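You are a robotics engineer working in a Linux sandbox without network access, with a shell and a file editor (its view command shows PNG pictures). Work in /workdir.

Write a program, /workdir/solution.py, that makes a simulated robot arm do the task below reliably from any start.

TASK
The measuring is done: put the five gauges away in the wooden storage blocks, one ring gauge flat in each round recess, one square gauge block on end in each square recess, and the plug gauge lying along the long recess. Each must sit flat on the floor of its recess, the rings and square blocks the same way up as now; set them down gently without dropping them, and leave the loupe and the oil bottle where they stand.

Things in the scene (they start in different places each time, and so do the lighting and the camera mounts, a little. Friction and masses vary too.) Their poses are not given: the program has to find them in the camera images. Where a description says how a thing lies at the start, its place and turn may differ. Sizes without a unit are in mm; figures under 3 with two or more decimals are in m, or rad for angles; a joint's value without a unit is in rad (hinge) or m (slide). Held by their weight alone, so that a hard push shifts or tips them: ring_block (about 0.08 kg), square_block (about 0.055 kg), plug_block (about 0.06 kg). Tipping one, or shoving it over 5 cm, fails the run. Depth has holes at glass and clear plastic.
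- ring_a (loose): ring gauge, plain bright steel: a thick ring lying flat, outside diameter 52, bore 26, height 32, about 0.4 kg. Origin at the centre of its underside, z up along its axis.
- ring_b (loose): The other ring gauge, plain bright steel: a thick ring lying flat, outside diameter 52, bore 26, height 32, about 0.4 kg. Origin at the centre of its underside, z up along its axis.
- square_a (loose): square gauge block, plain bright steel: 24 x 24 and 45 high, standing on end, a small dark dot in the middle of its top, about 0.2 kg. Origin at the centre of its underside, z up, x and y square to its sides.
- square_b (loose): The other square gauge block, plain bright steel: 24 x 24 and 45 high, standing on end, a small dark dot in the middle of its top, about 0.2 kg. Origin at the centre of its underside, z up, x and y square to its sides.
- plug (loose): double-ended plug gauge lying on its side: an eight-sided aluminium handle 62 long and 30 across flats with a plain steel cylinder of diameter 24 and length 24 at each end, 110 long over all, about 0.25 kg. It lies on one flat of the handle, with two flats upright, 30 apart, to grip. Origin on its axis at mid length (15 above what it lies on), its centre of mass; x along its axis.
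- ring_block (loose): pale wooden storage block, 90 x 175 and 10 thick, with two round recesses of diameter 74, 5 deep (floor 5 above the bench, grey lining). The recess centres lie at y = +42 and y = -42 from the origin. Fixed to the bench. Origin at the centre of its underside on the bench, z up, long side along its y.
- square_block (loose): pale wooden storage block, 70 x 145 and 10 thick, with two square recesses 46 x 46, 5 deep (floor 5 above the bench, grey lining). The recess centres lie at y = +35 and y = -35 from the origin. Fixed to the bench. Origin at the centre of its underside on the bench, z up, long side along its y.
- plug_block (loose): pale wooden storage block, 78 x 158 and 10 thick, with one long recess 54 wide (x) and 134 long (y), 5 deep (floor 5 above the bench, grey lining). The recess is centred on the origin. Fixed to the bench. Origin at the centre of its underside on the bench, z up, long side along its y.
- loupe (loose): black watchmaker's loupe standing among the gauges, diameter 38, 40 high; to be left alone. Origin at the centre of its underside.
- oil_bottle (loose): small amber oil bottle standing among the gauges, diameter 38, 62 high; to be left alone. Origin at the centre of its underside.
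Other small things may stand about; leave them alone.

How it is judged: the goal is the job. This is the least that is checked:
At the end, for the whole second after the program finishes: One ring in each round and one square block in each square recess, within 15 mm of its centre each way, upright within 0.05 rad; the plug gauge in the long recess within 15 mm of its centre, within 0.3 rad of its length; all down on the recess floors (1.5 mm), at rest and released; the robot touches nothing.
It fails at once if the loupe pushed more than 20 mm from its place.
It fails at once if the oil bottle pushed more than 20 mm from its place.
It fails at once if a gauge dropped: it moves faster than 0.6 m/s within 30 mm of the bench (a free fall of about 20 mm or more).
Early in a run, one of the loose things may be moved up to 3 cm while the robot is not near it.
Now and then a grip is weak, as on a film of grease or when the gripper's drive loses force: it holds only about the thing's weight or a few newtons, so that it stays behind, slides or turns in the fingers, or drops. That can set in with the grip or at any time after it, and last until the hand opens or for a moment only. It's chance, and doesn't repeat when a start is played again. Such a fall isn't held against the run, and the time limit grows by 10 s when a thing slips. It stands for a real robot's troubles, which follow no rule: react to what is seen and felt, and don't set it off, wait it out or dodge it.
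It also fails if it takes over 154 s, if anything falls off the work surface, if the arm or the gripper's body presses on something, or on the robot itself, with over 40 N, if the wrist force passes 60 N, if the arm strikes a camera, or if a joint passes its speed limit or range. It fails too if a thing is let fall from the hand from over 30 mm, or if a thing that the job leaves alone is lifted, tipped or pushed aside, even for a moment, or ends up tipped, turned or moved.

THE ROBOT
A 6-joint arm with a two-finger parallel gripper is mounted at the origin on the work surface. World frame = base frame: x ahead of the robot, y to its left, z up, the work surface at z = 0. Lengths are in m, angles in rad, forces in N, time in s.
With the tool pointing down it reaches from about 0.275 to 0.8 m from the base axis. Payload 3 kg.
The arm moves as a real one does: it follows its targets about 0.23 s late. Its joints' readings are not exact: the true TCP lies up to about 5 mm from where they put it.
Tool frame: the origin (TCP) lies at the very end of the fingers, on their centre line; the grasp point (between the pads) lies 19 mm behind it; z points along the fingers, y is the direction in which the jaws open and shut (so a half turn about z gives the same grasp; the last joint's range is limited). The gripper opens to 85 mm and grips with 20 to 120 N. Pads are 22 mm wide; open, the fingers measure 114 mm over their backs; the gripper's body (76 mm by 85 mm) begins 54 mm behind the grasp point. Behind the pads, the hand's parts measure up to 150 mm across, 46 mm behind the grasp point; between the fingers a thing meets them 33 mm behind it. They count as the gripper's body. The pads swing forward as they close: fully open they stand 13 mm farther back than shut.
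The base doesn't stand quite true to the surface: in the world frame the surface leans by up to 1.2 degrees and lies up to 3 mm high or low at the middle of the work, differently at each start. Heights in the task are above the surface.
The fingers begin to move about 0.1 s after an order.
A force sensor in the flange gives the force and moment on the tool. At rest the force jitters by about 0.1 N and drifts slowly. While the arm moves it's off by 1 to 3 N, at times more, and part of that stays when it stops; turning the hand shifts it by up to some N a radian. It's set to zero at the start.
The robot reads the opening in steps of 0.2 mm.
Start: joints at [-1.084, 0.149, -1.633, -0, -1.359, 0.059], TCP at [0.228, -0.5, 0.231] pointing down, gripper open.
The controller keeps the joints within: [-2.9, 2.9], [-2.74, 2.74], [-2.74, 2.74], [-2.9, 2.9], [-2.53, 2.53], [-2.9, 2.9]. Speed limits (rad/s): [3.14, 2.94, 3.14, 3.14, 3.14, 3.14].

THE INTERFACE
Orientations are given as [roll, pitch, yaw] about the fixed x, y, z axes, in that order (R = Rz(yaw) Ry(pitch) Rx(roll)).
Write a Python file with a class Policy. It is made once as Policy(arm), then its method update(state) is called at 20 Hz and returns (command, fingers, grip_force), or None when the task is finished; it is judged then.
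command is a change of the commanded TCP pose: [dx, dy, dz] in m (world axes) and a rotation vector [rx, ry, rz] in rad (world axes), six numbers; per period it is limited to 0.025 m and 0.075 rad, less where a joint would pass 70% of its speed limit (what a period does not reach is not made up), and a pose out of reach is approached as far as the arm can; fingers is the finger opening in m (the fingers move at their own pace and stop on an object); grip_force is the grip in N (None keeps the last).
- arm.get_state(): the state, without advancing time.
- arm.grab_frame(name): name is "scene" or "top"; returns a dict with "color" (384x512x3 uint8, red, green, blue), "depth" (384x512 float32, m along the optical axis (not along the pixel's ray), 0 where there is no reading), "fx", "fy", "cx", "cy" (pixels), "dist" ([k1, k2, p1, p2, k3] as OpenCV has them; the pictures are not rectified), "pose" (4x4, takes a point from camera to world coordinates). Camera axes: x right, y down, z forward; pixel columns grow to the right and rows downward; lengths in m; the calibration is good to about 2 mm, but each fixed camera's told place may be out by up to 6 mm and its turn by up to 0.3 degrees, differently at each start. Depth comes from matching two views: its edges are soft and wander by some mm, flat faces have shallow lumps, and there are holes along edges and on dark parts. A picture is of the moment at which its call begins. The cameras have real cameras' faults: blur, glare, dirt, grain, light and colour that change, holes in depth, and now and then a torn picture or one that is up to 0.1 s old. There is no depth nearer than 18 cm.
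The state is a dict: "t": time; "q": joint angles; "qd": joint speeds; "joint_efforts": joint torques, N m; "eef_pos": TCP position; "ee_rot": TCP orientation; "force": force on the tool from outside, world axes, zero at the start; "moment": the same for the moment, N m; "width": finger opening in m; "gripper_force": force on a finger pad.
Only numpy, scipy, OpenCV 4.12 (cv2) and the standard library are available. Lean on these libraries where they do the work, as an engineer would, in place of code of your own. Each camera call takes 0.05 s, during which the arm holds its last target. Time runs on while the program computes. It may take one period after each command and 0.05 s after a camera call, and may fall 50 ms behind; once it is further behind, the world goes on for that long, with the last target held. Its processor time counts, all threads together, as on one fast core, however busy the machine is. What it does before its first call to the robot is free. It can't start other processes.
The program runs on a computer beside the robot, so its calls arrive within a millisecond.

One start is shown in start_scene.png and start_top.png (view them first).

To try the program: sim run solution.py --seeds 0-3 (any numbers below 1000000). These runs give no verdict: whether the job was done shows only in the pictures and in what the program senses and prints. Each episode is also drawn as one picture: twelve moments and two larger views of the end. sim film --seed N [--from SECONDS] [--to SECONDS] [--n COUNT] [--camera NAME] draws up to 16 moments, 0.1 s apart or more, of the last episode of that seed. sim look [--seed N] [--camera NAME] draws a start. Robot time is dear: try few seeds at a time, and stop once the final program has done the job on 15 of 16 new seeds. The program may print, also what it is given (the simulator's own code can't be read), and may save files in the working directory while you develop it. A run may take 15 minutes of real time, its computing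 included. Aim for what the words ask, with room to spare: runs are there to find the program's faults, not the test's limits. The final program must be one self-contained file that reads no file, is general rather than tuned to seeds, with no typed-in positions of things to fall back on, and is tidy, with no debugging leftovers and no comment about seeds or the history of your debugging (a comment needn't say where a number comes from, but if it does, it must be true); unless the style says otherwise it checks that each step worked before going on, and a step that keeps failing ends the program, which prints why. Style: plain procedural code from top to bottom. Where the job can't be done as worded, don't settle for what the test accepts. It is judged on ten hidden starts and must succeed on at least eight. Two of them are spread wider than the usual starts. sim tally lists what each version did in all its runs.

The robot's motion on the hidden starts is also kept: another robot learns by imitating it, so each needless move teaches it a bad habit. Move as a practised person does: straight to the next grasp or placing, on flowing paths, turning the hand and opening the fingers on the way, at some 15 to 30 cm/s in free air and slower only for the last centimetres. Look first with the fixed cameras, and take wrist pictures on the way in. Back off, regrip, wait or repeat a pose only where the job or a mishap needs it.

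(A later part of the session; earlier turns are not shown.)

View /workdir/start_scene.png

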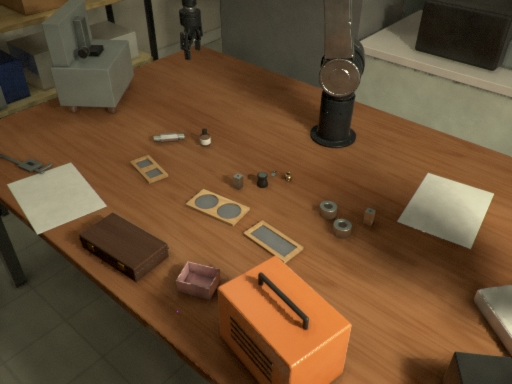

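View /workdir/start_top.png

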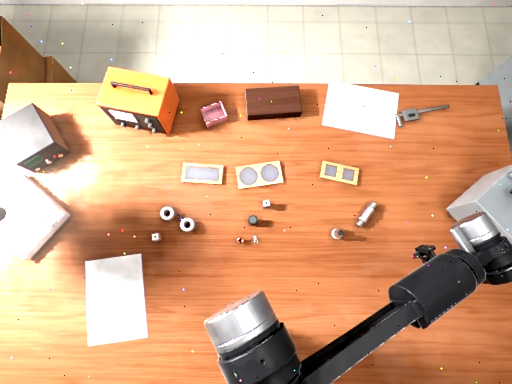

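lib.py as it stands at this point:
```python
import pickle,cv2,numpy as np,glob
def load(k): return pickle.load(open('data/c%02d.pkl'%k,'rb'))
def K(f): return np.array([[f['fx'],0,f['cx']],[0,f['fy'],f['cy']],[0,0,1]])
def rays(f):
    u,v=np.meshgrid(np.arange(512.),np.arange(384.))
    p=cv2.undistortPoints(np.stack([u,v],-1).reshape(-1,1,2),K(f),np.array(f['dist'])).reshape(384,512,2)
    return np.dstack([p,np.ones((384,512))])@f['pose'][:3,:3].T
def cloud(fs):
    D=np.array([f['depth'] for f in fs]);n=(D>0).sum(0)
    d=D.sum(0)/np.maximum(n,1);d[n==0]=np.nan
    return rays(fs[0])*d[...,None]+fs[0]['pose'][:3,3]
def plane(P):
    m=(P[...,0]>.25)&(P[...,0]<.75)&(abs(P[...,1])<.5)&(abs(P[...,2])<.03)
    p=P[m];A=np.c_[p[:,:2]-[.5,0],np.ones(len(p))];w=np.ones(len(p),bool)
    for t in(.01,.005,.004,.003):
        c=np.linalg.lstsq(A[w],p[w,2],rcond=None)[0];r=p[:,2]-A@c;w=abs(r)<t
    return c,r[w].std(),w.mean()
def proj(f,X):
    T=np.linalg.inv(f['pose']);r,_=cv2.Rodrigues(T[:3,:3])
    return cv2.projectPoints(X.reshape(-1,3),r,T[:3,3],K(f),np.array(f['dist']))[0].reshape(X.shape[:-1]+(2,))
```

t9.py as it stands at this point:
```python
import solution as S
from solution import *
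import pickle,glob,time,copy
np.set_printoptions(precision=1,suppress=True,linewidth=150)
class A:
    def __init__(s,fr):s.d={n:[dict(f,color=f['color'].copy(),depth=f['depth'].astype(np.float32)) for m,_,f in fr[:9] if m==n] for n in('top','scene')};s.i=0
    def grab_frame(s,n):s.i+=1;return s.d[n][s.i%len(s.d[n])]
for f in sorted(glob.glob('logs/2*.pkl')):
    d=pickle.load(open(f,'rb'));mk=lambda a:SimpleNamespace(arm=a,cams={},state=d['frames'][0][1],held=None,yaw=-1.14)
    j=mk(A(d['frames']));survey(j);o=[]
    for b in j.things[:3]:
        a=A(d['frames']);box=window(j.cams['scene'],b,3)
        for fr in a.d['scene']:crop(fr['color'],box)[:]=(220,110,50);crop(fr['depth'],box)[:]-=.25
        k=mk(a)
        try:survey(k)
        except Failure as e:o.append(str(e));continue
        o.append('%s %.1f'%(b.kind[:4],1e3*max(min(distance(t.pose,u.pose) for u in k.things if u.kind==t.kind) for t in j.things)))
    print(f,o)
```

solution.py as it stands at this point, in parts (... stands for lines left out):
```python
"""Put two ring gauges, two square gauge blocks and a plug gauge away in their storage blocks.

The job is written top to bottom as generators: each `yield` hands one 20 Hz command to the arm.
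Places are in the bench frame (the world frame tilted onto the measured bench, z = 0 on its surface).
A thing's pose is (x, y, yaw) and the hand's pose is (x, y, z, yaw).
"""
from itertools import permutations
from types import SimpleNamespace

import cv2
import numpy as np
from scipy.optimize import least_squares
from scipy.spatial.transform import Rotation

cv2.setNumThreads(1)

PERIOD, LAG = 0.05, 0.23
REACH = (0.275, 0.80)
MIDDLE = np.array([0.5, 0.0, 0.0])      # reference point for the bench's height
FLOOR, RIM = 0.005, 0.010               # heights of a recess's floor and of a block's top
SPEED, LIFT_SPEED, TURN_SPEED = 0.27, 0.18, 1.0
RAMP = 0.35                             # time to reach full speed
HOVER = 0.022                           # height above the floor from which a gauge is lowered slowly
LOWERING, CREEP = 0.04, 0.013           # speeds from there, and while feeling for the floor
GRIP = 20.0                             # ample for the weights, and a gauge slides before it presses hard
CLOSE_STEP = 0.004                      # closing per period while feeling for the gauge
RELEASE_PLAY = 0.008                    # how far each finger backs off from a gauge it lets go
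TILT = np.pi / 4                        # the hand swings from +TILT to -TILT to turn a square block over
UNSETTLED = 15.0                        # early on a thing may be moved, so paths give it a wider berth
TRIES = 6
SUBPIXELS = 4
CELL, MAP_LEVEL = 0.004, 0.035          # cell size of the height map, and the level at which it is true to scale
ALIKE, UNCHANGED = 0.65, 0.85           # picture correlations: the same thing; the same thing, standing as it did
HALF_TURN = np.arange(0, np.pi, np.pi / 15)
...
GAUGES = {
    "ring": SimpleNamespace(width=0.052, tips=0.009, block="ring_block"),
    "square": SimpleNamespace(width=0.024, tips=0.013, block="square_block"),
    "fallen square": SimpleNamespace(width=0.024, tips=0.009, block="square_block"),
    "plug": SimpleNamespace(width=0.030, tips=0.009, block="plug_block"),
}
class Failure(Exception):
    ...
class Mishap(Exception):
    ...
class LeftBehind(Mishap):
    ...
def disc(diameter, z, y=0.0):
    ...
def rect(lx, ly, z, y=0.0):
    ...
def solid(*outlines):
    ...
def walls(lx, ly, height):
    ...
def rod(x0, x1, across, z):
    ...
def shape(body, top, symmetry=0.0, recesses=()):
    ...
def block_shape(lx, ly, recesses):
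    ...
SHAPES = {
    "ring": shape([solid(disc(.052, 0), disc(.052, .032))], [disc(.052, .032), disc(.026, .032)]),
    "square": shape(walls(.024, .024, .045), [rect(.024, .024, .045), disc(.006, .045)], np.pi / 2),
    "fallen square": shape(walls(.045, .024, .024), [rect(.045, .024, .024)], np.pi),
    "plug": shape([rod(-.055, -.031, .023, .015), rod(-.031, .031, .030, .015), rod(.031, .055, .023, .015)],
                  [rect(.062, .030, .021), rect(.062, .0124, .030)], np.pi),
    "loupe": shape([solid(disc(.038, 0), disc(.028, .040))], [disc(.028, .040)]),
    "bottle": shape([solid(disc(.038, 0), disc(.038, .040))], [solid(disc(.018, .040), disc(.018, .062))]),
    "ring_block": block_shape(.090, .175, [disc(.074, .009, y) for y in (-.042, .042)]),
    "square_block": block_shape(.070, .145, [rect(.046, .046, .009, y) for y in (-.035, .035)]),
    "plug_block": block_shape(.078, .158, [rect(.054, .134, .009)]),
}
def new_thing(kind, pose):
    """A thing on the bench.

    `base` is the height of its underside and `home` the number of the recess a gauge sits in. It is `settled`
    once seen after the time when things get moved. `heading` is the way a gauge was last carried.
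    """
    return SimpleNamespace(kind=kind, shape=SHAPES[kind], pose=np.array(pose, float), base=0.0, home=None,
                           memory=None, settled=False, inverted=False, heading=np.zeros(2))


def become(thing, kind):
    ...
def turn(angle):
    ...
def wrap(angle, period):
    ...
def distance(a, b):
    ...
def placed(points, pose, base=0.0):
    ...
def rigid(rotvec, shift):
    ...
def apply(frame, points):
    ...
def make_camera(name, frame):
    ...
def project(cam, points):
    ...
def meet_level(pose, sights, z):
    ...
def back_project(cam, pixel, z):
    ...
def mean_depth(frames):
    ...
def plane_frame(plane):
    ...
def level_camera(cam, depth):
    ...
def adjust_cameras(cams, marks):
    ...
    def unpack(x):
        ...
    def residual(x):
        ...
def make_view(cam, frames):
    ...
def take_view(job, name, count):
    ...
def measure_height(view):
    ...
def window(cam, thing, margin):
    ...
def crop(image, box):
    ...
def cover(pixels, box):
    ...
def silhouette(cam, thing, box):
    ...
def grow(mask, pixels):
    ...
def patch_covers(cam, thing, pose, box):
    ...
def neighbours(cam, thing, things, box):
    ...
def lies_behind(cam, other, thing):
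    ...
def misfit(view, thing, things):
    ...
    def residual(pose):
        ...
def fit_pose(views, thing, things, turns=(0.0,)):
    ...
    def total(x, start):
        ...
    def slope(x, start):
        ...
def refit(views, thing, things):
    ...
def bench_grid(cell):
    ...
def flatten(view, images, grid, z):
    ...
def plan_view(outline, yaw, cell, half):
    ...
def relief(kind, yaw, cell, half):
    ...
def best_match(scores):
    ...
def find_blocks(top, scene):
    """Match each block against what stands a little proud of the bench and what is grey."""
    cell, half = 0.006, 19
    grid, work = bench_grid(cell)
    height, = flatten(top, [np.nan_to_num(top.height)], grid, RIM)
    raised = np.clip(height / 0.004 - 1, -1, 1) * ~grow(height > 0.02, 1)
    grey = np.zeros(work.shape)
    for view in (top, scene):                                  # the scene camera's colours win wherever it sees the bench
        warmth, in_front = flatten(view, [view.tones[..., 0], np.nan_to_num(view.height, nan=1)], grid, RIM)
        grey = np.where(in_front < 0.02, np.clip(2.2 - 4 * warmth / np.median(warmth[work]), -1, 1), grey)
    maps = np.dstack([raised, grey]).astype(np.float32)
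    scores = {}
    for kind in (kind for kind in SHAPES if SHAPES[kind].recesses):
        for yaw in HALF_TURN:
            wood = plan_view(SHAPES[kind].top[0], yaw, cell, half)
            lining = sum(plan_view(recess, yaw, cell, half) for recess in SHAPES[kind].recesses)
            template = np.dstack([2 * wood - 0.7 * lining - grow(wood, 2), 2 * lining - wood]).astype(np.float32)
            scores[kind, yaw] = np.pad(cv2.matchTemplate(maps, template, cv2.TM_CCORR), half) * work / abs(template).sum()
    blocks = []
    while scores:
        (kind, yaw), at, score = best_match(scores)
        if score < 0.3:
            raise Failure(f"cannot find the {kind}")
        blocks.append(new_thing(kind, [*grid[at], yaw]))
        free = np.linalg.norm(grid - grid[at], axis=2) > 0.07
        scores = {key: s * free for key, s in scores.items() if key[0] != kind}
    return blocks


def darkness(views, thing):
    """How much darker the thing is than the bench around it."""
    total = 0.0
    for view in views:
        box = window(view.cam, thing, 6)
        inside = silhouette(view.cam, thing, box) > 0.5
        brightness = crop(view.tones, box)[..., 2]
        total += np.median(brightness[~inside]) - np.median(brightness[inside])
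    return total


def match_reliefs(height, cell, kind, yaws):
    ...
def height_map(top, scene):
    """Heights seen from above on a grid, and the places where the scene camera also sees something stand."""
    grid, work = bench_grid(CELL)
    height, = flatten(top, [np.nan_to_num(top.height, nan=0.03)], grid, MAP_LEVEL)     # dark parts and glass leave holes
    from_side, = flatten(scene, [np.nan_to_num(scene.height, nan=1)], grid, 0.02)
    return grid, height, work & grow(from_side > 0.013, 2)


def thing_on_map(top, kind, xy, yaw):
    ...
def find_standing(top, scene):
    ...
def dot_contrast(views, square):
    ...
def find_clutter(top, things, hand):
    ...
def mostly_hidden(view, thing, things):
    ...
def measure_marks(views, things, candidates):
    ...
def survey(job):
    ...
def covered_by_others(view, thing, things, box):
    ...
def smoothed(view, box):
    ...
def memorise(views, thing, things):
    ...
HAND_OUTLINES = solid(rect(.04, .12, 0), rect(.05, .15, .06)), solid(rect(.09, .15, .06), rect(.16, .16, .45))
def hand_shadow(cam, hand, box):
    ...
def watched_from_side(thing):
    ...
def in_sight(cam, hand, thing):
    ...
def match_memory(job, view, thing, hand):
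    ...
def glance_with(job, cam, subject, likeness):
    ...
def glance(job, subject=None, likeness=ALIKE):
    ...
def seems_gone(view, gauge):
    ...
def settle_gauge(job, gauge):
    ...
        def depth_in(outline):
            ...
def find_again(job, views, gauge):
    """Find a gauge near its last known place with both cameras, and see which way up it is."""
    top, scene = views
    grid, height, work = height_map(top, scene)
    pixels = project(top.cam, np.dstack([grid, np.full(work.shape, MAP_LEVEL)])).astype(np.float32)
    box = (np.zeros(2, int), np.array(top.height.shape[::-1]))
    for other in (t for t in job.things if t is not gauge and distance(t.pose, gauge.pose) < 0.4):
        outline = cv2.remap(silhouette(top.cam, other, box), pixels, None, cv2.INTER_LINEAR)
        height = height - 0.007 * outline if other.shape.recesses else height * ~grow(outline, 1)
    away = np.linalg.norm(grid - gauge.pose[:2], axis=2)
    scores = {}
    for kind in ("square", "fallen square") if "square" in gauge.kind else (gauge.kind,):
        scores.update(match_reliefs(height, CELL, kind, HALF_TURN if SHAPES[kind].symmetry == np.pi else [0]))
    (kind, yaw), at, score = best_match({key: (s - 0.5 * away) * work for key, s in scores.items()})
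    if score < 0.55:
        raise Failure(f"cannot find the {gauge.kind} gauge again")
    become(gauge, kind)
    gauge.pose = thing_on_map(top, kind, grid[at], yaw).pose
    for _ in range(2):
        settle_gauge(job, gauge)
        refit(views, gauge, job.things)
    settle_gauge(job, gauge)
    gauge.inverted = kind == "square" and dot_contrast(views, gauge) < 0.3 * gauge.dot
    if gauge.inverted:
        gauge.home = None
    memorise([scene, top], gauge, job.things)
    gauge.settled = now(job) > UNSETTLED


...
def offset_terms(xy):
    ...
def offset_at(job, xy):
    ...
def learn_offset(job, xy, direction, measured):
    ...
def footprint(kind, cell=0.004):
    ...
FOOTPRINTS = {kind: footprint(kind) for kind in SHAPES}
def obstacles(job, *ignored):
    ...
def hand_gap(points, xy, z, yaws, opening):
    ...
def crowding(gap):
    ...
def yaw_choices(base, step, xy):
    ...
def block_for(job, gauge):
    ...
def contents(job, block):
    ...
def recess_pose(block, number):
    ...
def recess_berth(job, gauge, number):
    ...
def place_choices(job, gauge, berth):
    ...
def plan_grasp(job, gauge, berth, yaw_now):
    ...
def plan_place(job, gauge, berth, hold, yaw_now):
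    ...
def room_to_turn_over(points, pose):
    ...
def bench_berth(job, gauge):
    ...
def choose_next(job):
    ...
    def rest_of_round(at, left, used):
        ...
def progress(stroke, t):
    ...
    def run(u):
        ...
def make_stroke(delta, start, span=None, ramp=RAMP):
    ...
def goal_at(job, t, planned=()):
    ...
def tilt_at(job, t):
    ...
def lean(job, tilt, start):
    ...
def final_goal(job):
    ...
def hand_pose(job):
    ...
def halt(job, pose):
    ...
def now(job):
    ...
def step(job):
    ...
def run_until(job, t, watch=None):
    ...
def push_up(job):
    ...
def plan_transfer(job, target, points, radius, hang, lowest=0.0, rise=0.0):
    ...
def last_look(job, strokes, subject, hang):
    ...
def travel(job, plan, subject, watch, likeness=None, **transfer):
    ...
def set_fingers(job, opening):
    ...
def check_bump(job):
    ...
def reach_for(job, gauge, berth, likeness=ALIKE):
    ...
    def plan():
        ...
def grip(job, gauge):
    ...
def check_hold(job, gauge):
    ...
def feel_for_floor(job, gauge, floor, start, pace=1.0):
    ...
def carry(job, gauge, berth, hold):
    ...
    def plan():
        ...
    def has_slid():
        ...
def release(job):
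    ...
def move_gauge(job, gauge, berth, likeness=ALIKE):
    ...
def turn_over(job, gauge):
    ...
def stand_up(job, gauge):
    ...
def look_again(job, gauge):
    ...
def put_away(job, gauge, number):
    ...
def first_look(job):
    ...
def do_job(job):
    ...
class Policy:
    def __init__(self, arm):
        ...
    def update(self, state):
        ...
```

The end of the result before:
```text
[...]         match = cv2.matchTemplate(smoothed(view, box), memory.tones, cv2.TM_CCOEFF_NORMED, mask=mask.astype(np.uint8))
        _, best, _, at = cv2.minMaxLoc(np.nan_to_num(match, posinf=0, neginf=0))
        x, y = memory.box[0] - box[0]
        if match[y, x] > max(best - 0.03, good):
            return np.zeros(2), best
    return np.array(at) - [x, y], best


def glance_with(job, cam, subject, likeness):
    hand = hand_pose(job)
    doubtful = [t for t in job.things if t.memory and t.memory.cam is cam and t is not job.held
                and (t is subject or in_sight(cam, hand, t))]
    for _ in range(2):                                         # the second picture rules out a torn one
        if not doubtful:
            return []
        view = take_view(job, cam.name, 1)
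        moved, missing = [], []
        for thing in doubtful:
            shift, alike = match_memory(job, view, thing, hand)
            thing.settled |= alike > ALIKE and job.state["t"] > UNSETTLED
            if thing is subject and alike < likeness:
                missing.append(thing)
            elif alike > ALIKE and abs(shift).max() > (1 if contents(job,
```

```bash
cd /workdir; python3 - <<'E'
s=open('solution.py').read()
def rep(a,b):
    global s
    assert a in s,a
    s=s.replace(a,b)
rep('''    gauge.inverted = kind == "square" and dot_contrast(views, gauge) < 0.3 * gauge.dot
''','''    gauge.inverted = kind == "square" and gauge.toppled and dot_contrast(views, gauge) < min(0.3 * gauge.dot, 0.06)
    gauge.toppled = gauge.inverted or kind == "fallen square"
''')
rep("settled=False, inverted=False,","settled=False, toppled=False, inverted=False,")
rep("`heading` is the way a gauge was last carried.\n","`heading` is the way a gauge was last carried.\n    A square block is `toppled` until it is seen dot up again, and `inverted` if it stands on its top.\n")
rep("from itertools import permutations\n","")
rep("GRIP = 20.0                             # ample for the weights, and a gauge slides before it presses hard","GRIP = 20.0                             # ample for the weights; closing harder presses a gauge into the bench")
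open('solution.py','w').write(s)
E
cat > t10.py <<'E'
exec(open('t9.py').read().split('for f in')[0])
E
python3 - <<'E'
src=open('/workdir/t9.py').read().split('for f in sorted')[0]
import os;os.chdir('/workdir');import sys;sys.path.insert(0,'.')
exec(src)
d=pickle.load(open('logs/21476771.pkl','rb'));mk=lambda a:SimpleNamespace(arm=a,cams={},state=d['frames'][0][1],held=None,yaw=-1.14)
j=mk(A(d['frames']));survey(j);b=j.things[0];print([(t.kind,t.pose[:2]*1e3) for t in j.things])
a=A(d['frames']);box=window(j.cams['scene'],b,3)
for fr in a.d['scene']:crop(fr['color'],box)[:]=(220,110,50);crop(fr['depth'],box)[:]-=.25
bm=S.best_match
def spy(x):
    r=bm(x);print(r);return r
S.best_match=spy
k=mk(a);survey(k);print([(t.kind,t.pose[:2]*1e3) for t in k.things])
cv2.imwrite('x.png',cv2.resize(np.hstack([a.d['top'][0]['color'],a.d['scene'][0]['color']])[...,::-1],None,fx=1.6,fy=1.6))
E
```

View /workdir/x.png

```text
[('square_block', array([645.6, 313.5])), ('ring_block', array([ 622.6, -329.6])), ('plug_block', array([ 582.8, -114.8])), ('plug', array([ 376.1, -344.2])), ('ring', array([ 439.4, -456.9])), ('ring', array([ 350.9, -249.1])), ('square', array([467.4,  87.4])), ('square', array([455.1, 298.8])), ('loupe', array([373.1, 284.5])), ('bottle', array([425.5, 164.1]))]
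(('plug_block', np.float64(0.20943951023931953)), (np.int64(176), np.int64(90)), np.float32(0.57456046))
(('ring_block', np.float64(0.0)), (np.int64(70), np.int64(88)), np.float32(0.5484726))
(('square_block', np.float64(0.0)), (np.int64(106), np.int64(80)), np.float32(0.41777992))
(('loupe', 0), (np.int64(259), np.int64(67)), np.float32(0.981512))
(('square', 0), (np.int64(210), np.int64(90)), np.float32(0.958012))
(('plug', np.float64(2.9321531433504733)), (np.int64(103), np.int64(67)), np.float32(0.9471565))
(('loupe', 0), (np.int64(229), np.int64(80)), np.float32(0.91511357))
(('ring', 0), (np.int64(75), np.int64(82)), np.float32(0.9044178))
(('square', 0), (np.int64(263), np.int64(88)), np.float32(0.88975734))
(('ring', 0), (np.int64(127), np.int64(61)), np.float32(0.88838387))
[('plug_block', array([643.7, 311.4])), ('ring_block', array([ 621.6, -328.6])), ('square_block', array([ 583.4, -115.8])), ('plug', array([ 375.1, -343.6])), ('ring', array([ 438.6, -456.1])), ('ring', array([ 350. , -248.5])), ('square', array([466.3,  88. ])), ('square', array([453.9, 299.5])), ('loupe', array([371.5, 284.8])), ('bottle', array([423.9, 164.5]))]
```

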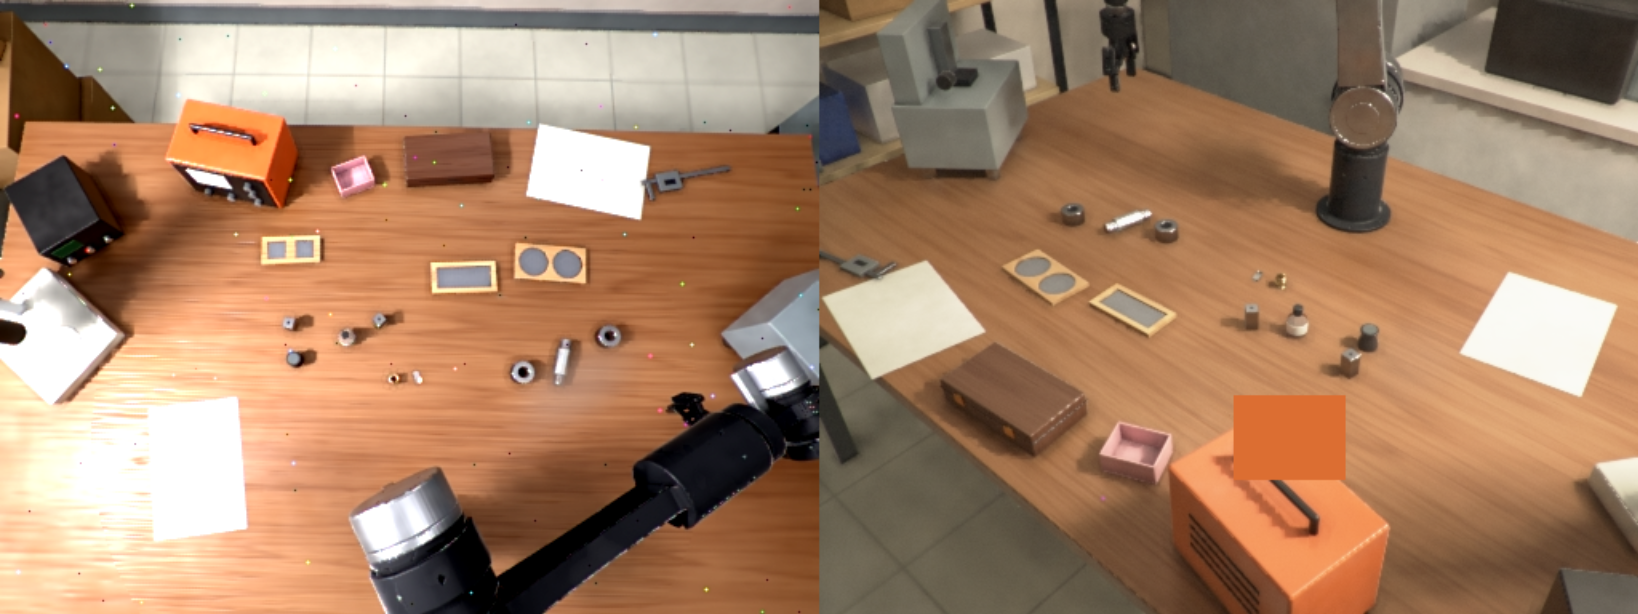

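```bash
cd /workdir; python3 - <<'E'
s=open('solution.py').read()
def sub(a,b,new):
    global s
    i=s.index(a); j=s.index(b,i) if b else len(s)
    s=s[:i]+new+s[j:]
def rep(a,b):
    global s
    assert a in s,a
    s=s.replace(a,b)
sub("    scores = {}\n    for kind in (kind for kind in SHAPES","def darkness",'''    kinds, scores = [kind for kind in SHAPES if SHAPES[kind].recesses], {}
    for kind in kinds:
        for yaw in HALF_TURN:
            wood = plan_view(SHAPES[kind].top[0], yaw, cell, half)
            lining = sum(plan_view(recess, yaw, cell, half) for recess in SHAPES[kind].recesses)
            template = np.dstack([2 * wood - 0.7 * lining - grow(wood, 2), 2 * lining - wood]).astype(np.float32)
            match = cv2.matchTemplate(maps, template, cv2.TM_CCORR) / abs(template).sum()
            scores[kind, yaw] = np.pad(match, half) * work

    # The blocks are alike, so find three places first and then share the kinds out among them.
    any_block, candidates = np.max(list(scores.values()), 0), []
    for _ in kinds:
        away = np.linalg.norm(grid - grid[np.unravel_index(any_block.argmax(), work.shape)], axis=2)
        any_block *= away > 0.08
        candidates.append([best_match({key: s * (away < 0.025) for key, s in scores.items() if key[0] == kind})
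                           for kind in kinds])
    blocks = []
    for place, choice in zip(*linear_sum_assignment([[c[2] for c in row] for row in candidates], maximize=True)):
        (kind, yaw), at, score = candidates[place][choice]
        if score < 0.35:
            raise Failure(f"cannot find the {kind}")
        blocks.append(new_thing(kind, [*grid[at], yaw]))
    return blocks


''')
rep("import least_squares","import least_squares, linear_sum_assignment")
rep("    for view in (top, scene):                                  # the scene camera's colours win wherever it sees the bench","    for view in (top, scene):                                  # the scene camera's colours win where it sees the bench")
rep("MAP_LEVEL)     # dark parts and glass leave holes","MAP_LEVEL)    # holes: dark parts and glass")
open('solution.py','w').write(s)
E
cat > t11.py <<'E'
exec(open('t9.py').read().split('for f in sorted')[0])
import lib,itertools
ls=S.linear_sum_assignment
def spy(m,maximize):
    m=np.array(m);t=sorted(sum(m[i,p[i]] for i in range(3)) for p in itertools.permutations(range(3)));r=ls(m,maximize=True)
    print('%.2f/%.2f'%(t[-1]-t[-2],m[r].min()),end=' ');return r
S.linear_sum_assignment=spy
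sets=[pickle.load(open(f,'rb'))['frames'] for f in sorted(glob.glob('logs/2*.pkl'))]
for k in range(10):
    d=lib.load(k);sets.append([(n,d['state'],f) for n,c in(('top',6),('scene',3)) for f in d[n][:c]])
for fr0 in sets:
    mk=lambda a:SimpleNamespace(arm=a,cams={},state=fr0[0][1],held=None,yaw=-1.14)
    j=mk(A(fr0));survey(j);o=[]
    for b in j.things[:3]:
        a=A(fr0);box=window(j.cams['scene'],b,3)
        for fr in a.d['scene']:crop(fr['color'],box)[:]=(220,110,50);crop(fr['depth'],box)[:]-=.25
        k=mk(a)
        try:survey(k)
        except Failure as e:o.append(str(e));continue
        o.append('%.1f'%(1e3*max(min(distance(t.pose,u.pose) for u in k.things if u.kind==t.kind) for t in j.things)))
    print(o)
E
OMP_NUM_THREADS=1 python3 t11.py
```

```text
0.32/0.66 0.16/0.47 0.26/0.63 0.09/0.41 ['0.5', '0.5', '0.6']
0.21/0.58 0.16/0.58 0.21/0.58 0.20/0.51 ['1.0', '1.5', '0.5']
0.39/0.68 0.27/0.62 0.40/0.68 0.32/0.63 ['0.2', '0.2', '0.2']
0.37/0.65 0.37/0.65 0.37/0.65 0.31/0.53 ['0.3', '0.3', '0.6']
0.19/0.52 0.09/0.52 0.20/0.52 0.17/0.54 ['0.4', '0.8', '1.3']
0.31/0.61 0.20/0.44 0.26/0.48 0.06/0.44 ['0.8', '0.6', '0.8']
0.39/0.62 0.35/0.62 0.42/0.62 0.38/0.66 ['0.4', '0.9', '1.4']
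0.34/0.61 0.32/0.59 0.03/0.49 0.24/0.54 ['0.3', '0.3', '0.3']
0.29/0.53 0.01/0.39 0.09/0.43 0.26/0.47 ['414.2', '1.1', '3.9']
0.38/0.62 0.22/0.57 0.34/0.62 0.32/0.58 ['0.5', '0.5', '0.3']
0.33/0.60 0.04/0.46 0.20/0.50 0.19/0.48 ['0.3', '0.3', '0.6']
0.18/0.52 0.11/0.52 0.27/0.52 0.11/0.48 ['0.2', '1.0', '1.7']
0.36/0.66 0.36/0.66 0.37/0.62 0.25/0.62 ['1.0', '0.5', '0.3']
0.22/0.55 0.05/0.36 0.19/0.49 0.11/0.42 ['2.6', '0.3', '317.0']
0.26/0.56 0.18/0.53 0.27/0.56 0.17/0.50 ['0.5', '0.4', '0.4']
0.29/0.61 0.30/0.61 0.31/0.61 0.32/0.59 ['0.7', '0.8', '0.8']
0.31/0.59 0.31/0.59 0.32/0.59 0.30/0.61 ['0.4', '0.6', '0.5']
0.36/0.59 0.18/0.52 0.00/0.51 0.18/0.38 ['0.6', '331.7', '2.0']
```

```bash
cd /workdir; python3 - <<'E'
s=open('solution.py').read()
def rep(a,b):
    global s
    assert a in s,a
    s=s.replace(a,b)
rep("    for view in (top, scene):                                  # the scene camera's colours win where it sees the bench","    for view, trust in ((top, 0.25), (scene, 1.0)):            # glare often bleaches the top camera's colours")
rep("np.where(in_front < 0.02, np.clip(2.2","np.where(in_front < 0.02, trust * np.clip(2.2")
rep("if score < 0.35:","if score < 0.25:")
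open('solution.py','w').write(s)
E
OMP_NUM_THREADS=1 python3 t11.py
```

```text
0.32/0.66 0.02/0.33 0.23/0.39 0.31/0.39 ['268.0', '0.5', '606.4']
0.20/0.56 0.14/0.48 0.16/0.39 0.19/0.36 ['1.0', '1.5', '0.4']
0.39/0.68 0.32/0.46 0.28/0.43 0.31/0.40 ['0.2', '0.2', '0.2']
0.37/0.65 0.32/0.50 0.30/0.41 0.01/0.21 ['0.3', '0.3', 'cannot find the ring_block']
0.19/0.52 0.18/0.46 0.18/0.42 0.18/0.40 ['1.5', '0.7', '0.7']
0.37/0.59 0.04/0.22 0.11/0.32 0.26/0.39 ['cannot find the ring_block', '503.1', '666.1']
0.39/0.62 0.32/0.50 0.31/0.44 0.29/0.34 ['0.4', '0.9', '1.1']
0.34/0.61 0.26/0.40 0.16/0.36 0.27/0.36 ['0.4', '0.3', '0.3']
0.29/0.53 0.18/0.39 0.18/0.35 0.14/0.24 ['0.3', '1.8', 'cannot find the plug_block']
0.36/0.60 0.27/0.45 0.30/0.42 0.29/0.40 ['0.5', '0.5', '0.3']
0.33/0.60 0.23/0.43 0.23/0.37 0.09/0.29 ['0.3', '0.3', '246.0']
0.24/0.55 0.23/0.43 0.21/0.35 0.02/0.21 ['0.2', '1.0', 'cannot find the plug_block']
0.34/0.65 0.34/0.43 0.24/0.43 0.26/0.37 ['1.0', '0.3', '0.5']
0.22/0.55 0.02/0.34 0.14/0.35 0.07/0.31 ['597.8', '0.3', '0.9']
0.27/0.56 0.17/0.39 0.27/0.45 0.20/0.30 ['0.6', '0.4', '0.4']
0.29/0.61 0.26/0.47 0.23/0.39 0.23/0.35 ['0.7', '0.8', '0.8']
0.31/0.59 0.30/0.48 0.24/0.46 0.28/0.39 ['0.4', '0.6', '0.5']
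0.36/0.59 0.22/0.36 0.16/0.36 0.04/0.19 ['0.6', '1.2', 'cannot find the ring_block']
```

```bash
cd /workdir; python3 - <<'E'
s=open('solution.py').read()
def rep(a,b):
    global s
    assert a in s,a
    s=s.replace(a,b)
rep("    for view, trust in ((top, 0.25), (scene, 1.0)):            # glare often bleaches the top camera's colours","    for view in (top, scene):                                  # the scene camera's colours win where it sees the bench")
rep("trust * np.clip(2.2","np.clip(2.2")
rep("if score < 0.25:","if score < 0.3:")
rep("share the kinds out among them.\n","share the kinds out among them.\n    # A place hidden from the scene camera has little say, as glare often bleaches the top camera's colours.\n")
rep("any_block, candidates = np.max(list(scores.values()), 0), []","any_block, candidates, votes = np.max(list(scores.values()), 0), [], []")
rep('''                           for kind in kinds])
''','''                           for kind in kinds])
        votes.append([score * (0.1 + np.mean(in_front[away < 0.05] < 0.02)) for _, _, score in candidates[-1]])
''')
rep("linear_sum_assignment([[c[2] for c in row] for row in candidates], maximize=True)","linear_sum_assignment(votes, maximize=True)")
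open('solution.py','w').write(s)
E
OMP_NUM_THREADS=1 python3 t11.py; awk 'length>120{print FNR": "length}' solution.py; python3 -m pyflakes solution.py 2>&1|head
```

```text
0.35/0.73 0.10/0.05 0.26/0.06 0.25/0.04 ['0.5', '0.5', '0.6']
0.21/0.56 0.10/0.07 0.14/0.06 0.09/0.05 ['1.0', '1.5', '0.5']
0.43/0.75 0.27/0.06 0.15/0.07 0.29/0.06 ['0.2', '0.2', '0.2']
0.40/0.70 0.26/0.08 0.27/0.07 0.17/0.05 ['0.3', '0.3', '0.6']
0.17/0.35 0.11/0.06 0.07/0.07 0.08/0.06 ['0.4', '0.8', '1.3']
0.30/0.46 0.15/0.04 0.11/0.05 0.19/0.04 ['0.8', '0.6', '0.8']
0.43/0.68 0.25/0.07 0.16/0.07 0.28/0.07 ['0.4', '0.9', '1.4']
0.38/0.67 0.10/0.06 0.13/0.05 0.26/0.05 ['0.3', '0.3', '0.3']
0.32/0.58 0.14/0.04 0.02/0.04 0.27/0.05 ['0.7', '1.1', '3.9']
0.36/0.54 0.24/0.06 0.23/0.07 0.15/0.06 ['0.5', '0.5', '0.3']
0.37/0.66 0.19/0.05 0.12/0.05 0.21/0.05 ['0.3', '0.3', '0.6']
0.19/0.48 0.16/0.05 0.05/0.06 0.16/0.05 ['0.2', '1.0', '1.7']
0.39/0.72 0.18/0.07 0.22/0.06 0.20/0.06 ['1.0', '0.5', '0.3']
0.24/0.61 0.09/0.04 0.08/0.05 0.15/0.03 ['2.6', '0.3', '1.3']
0.26/0.61 0.06/0.05 0.23/0.07 0.20/0.05 ['0.5', '0.4', '0.4']
0.32/0.67 0.20/0.07 0.21/0.07 0.13/0.06 ['0.7', '0.8', '0.8']
0.34/0.65 0.21/0.07 0.12/0.07 0.25/0.06 ['0.4', '0.6', '0.5']
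0.39/0.65 0.20/0.05 0.18/0.04 0.19/0.04 ['0.6', '1.6', '2.0']
```

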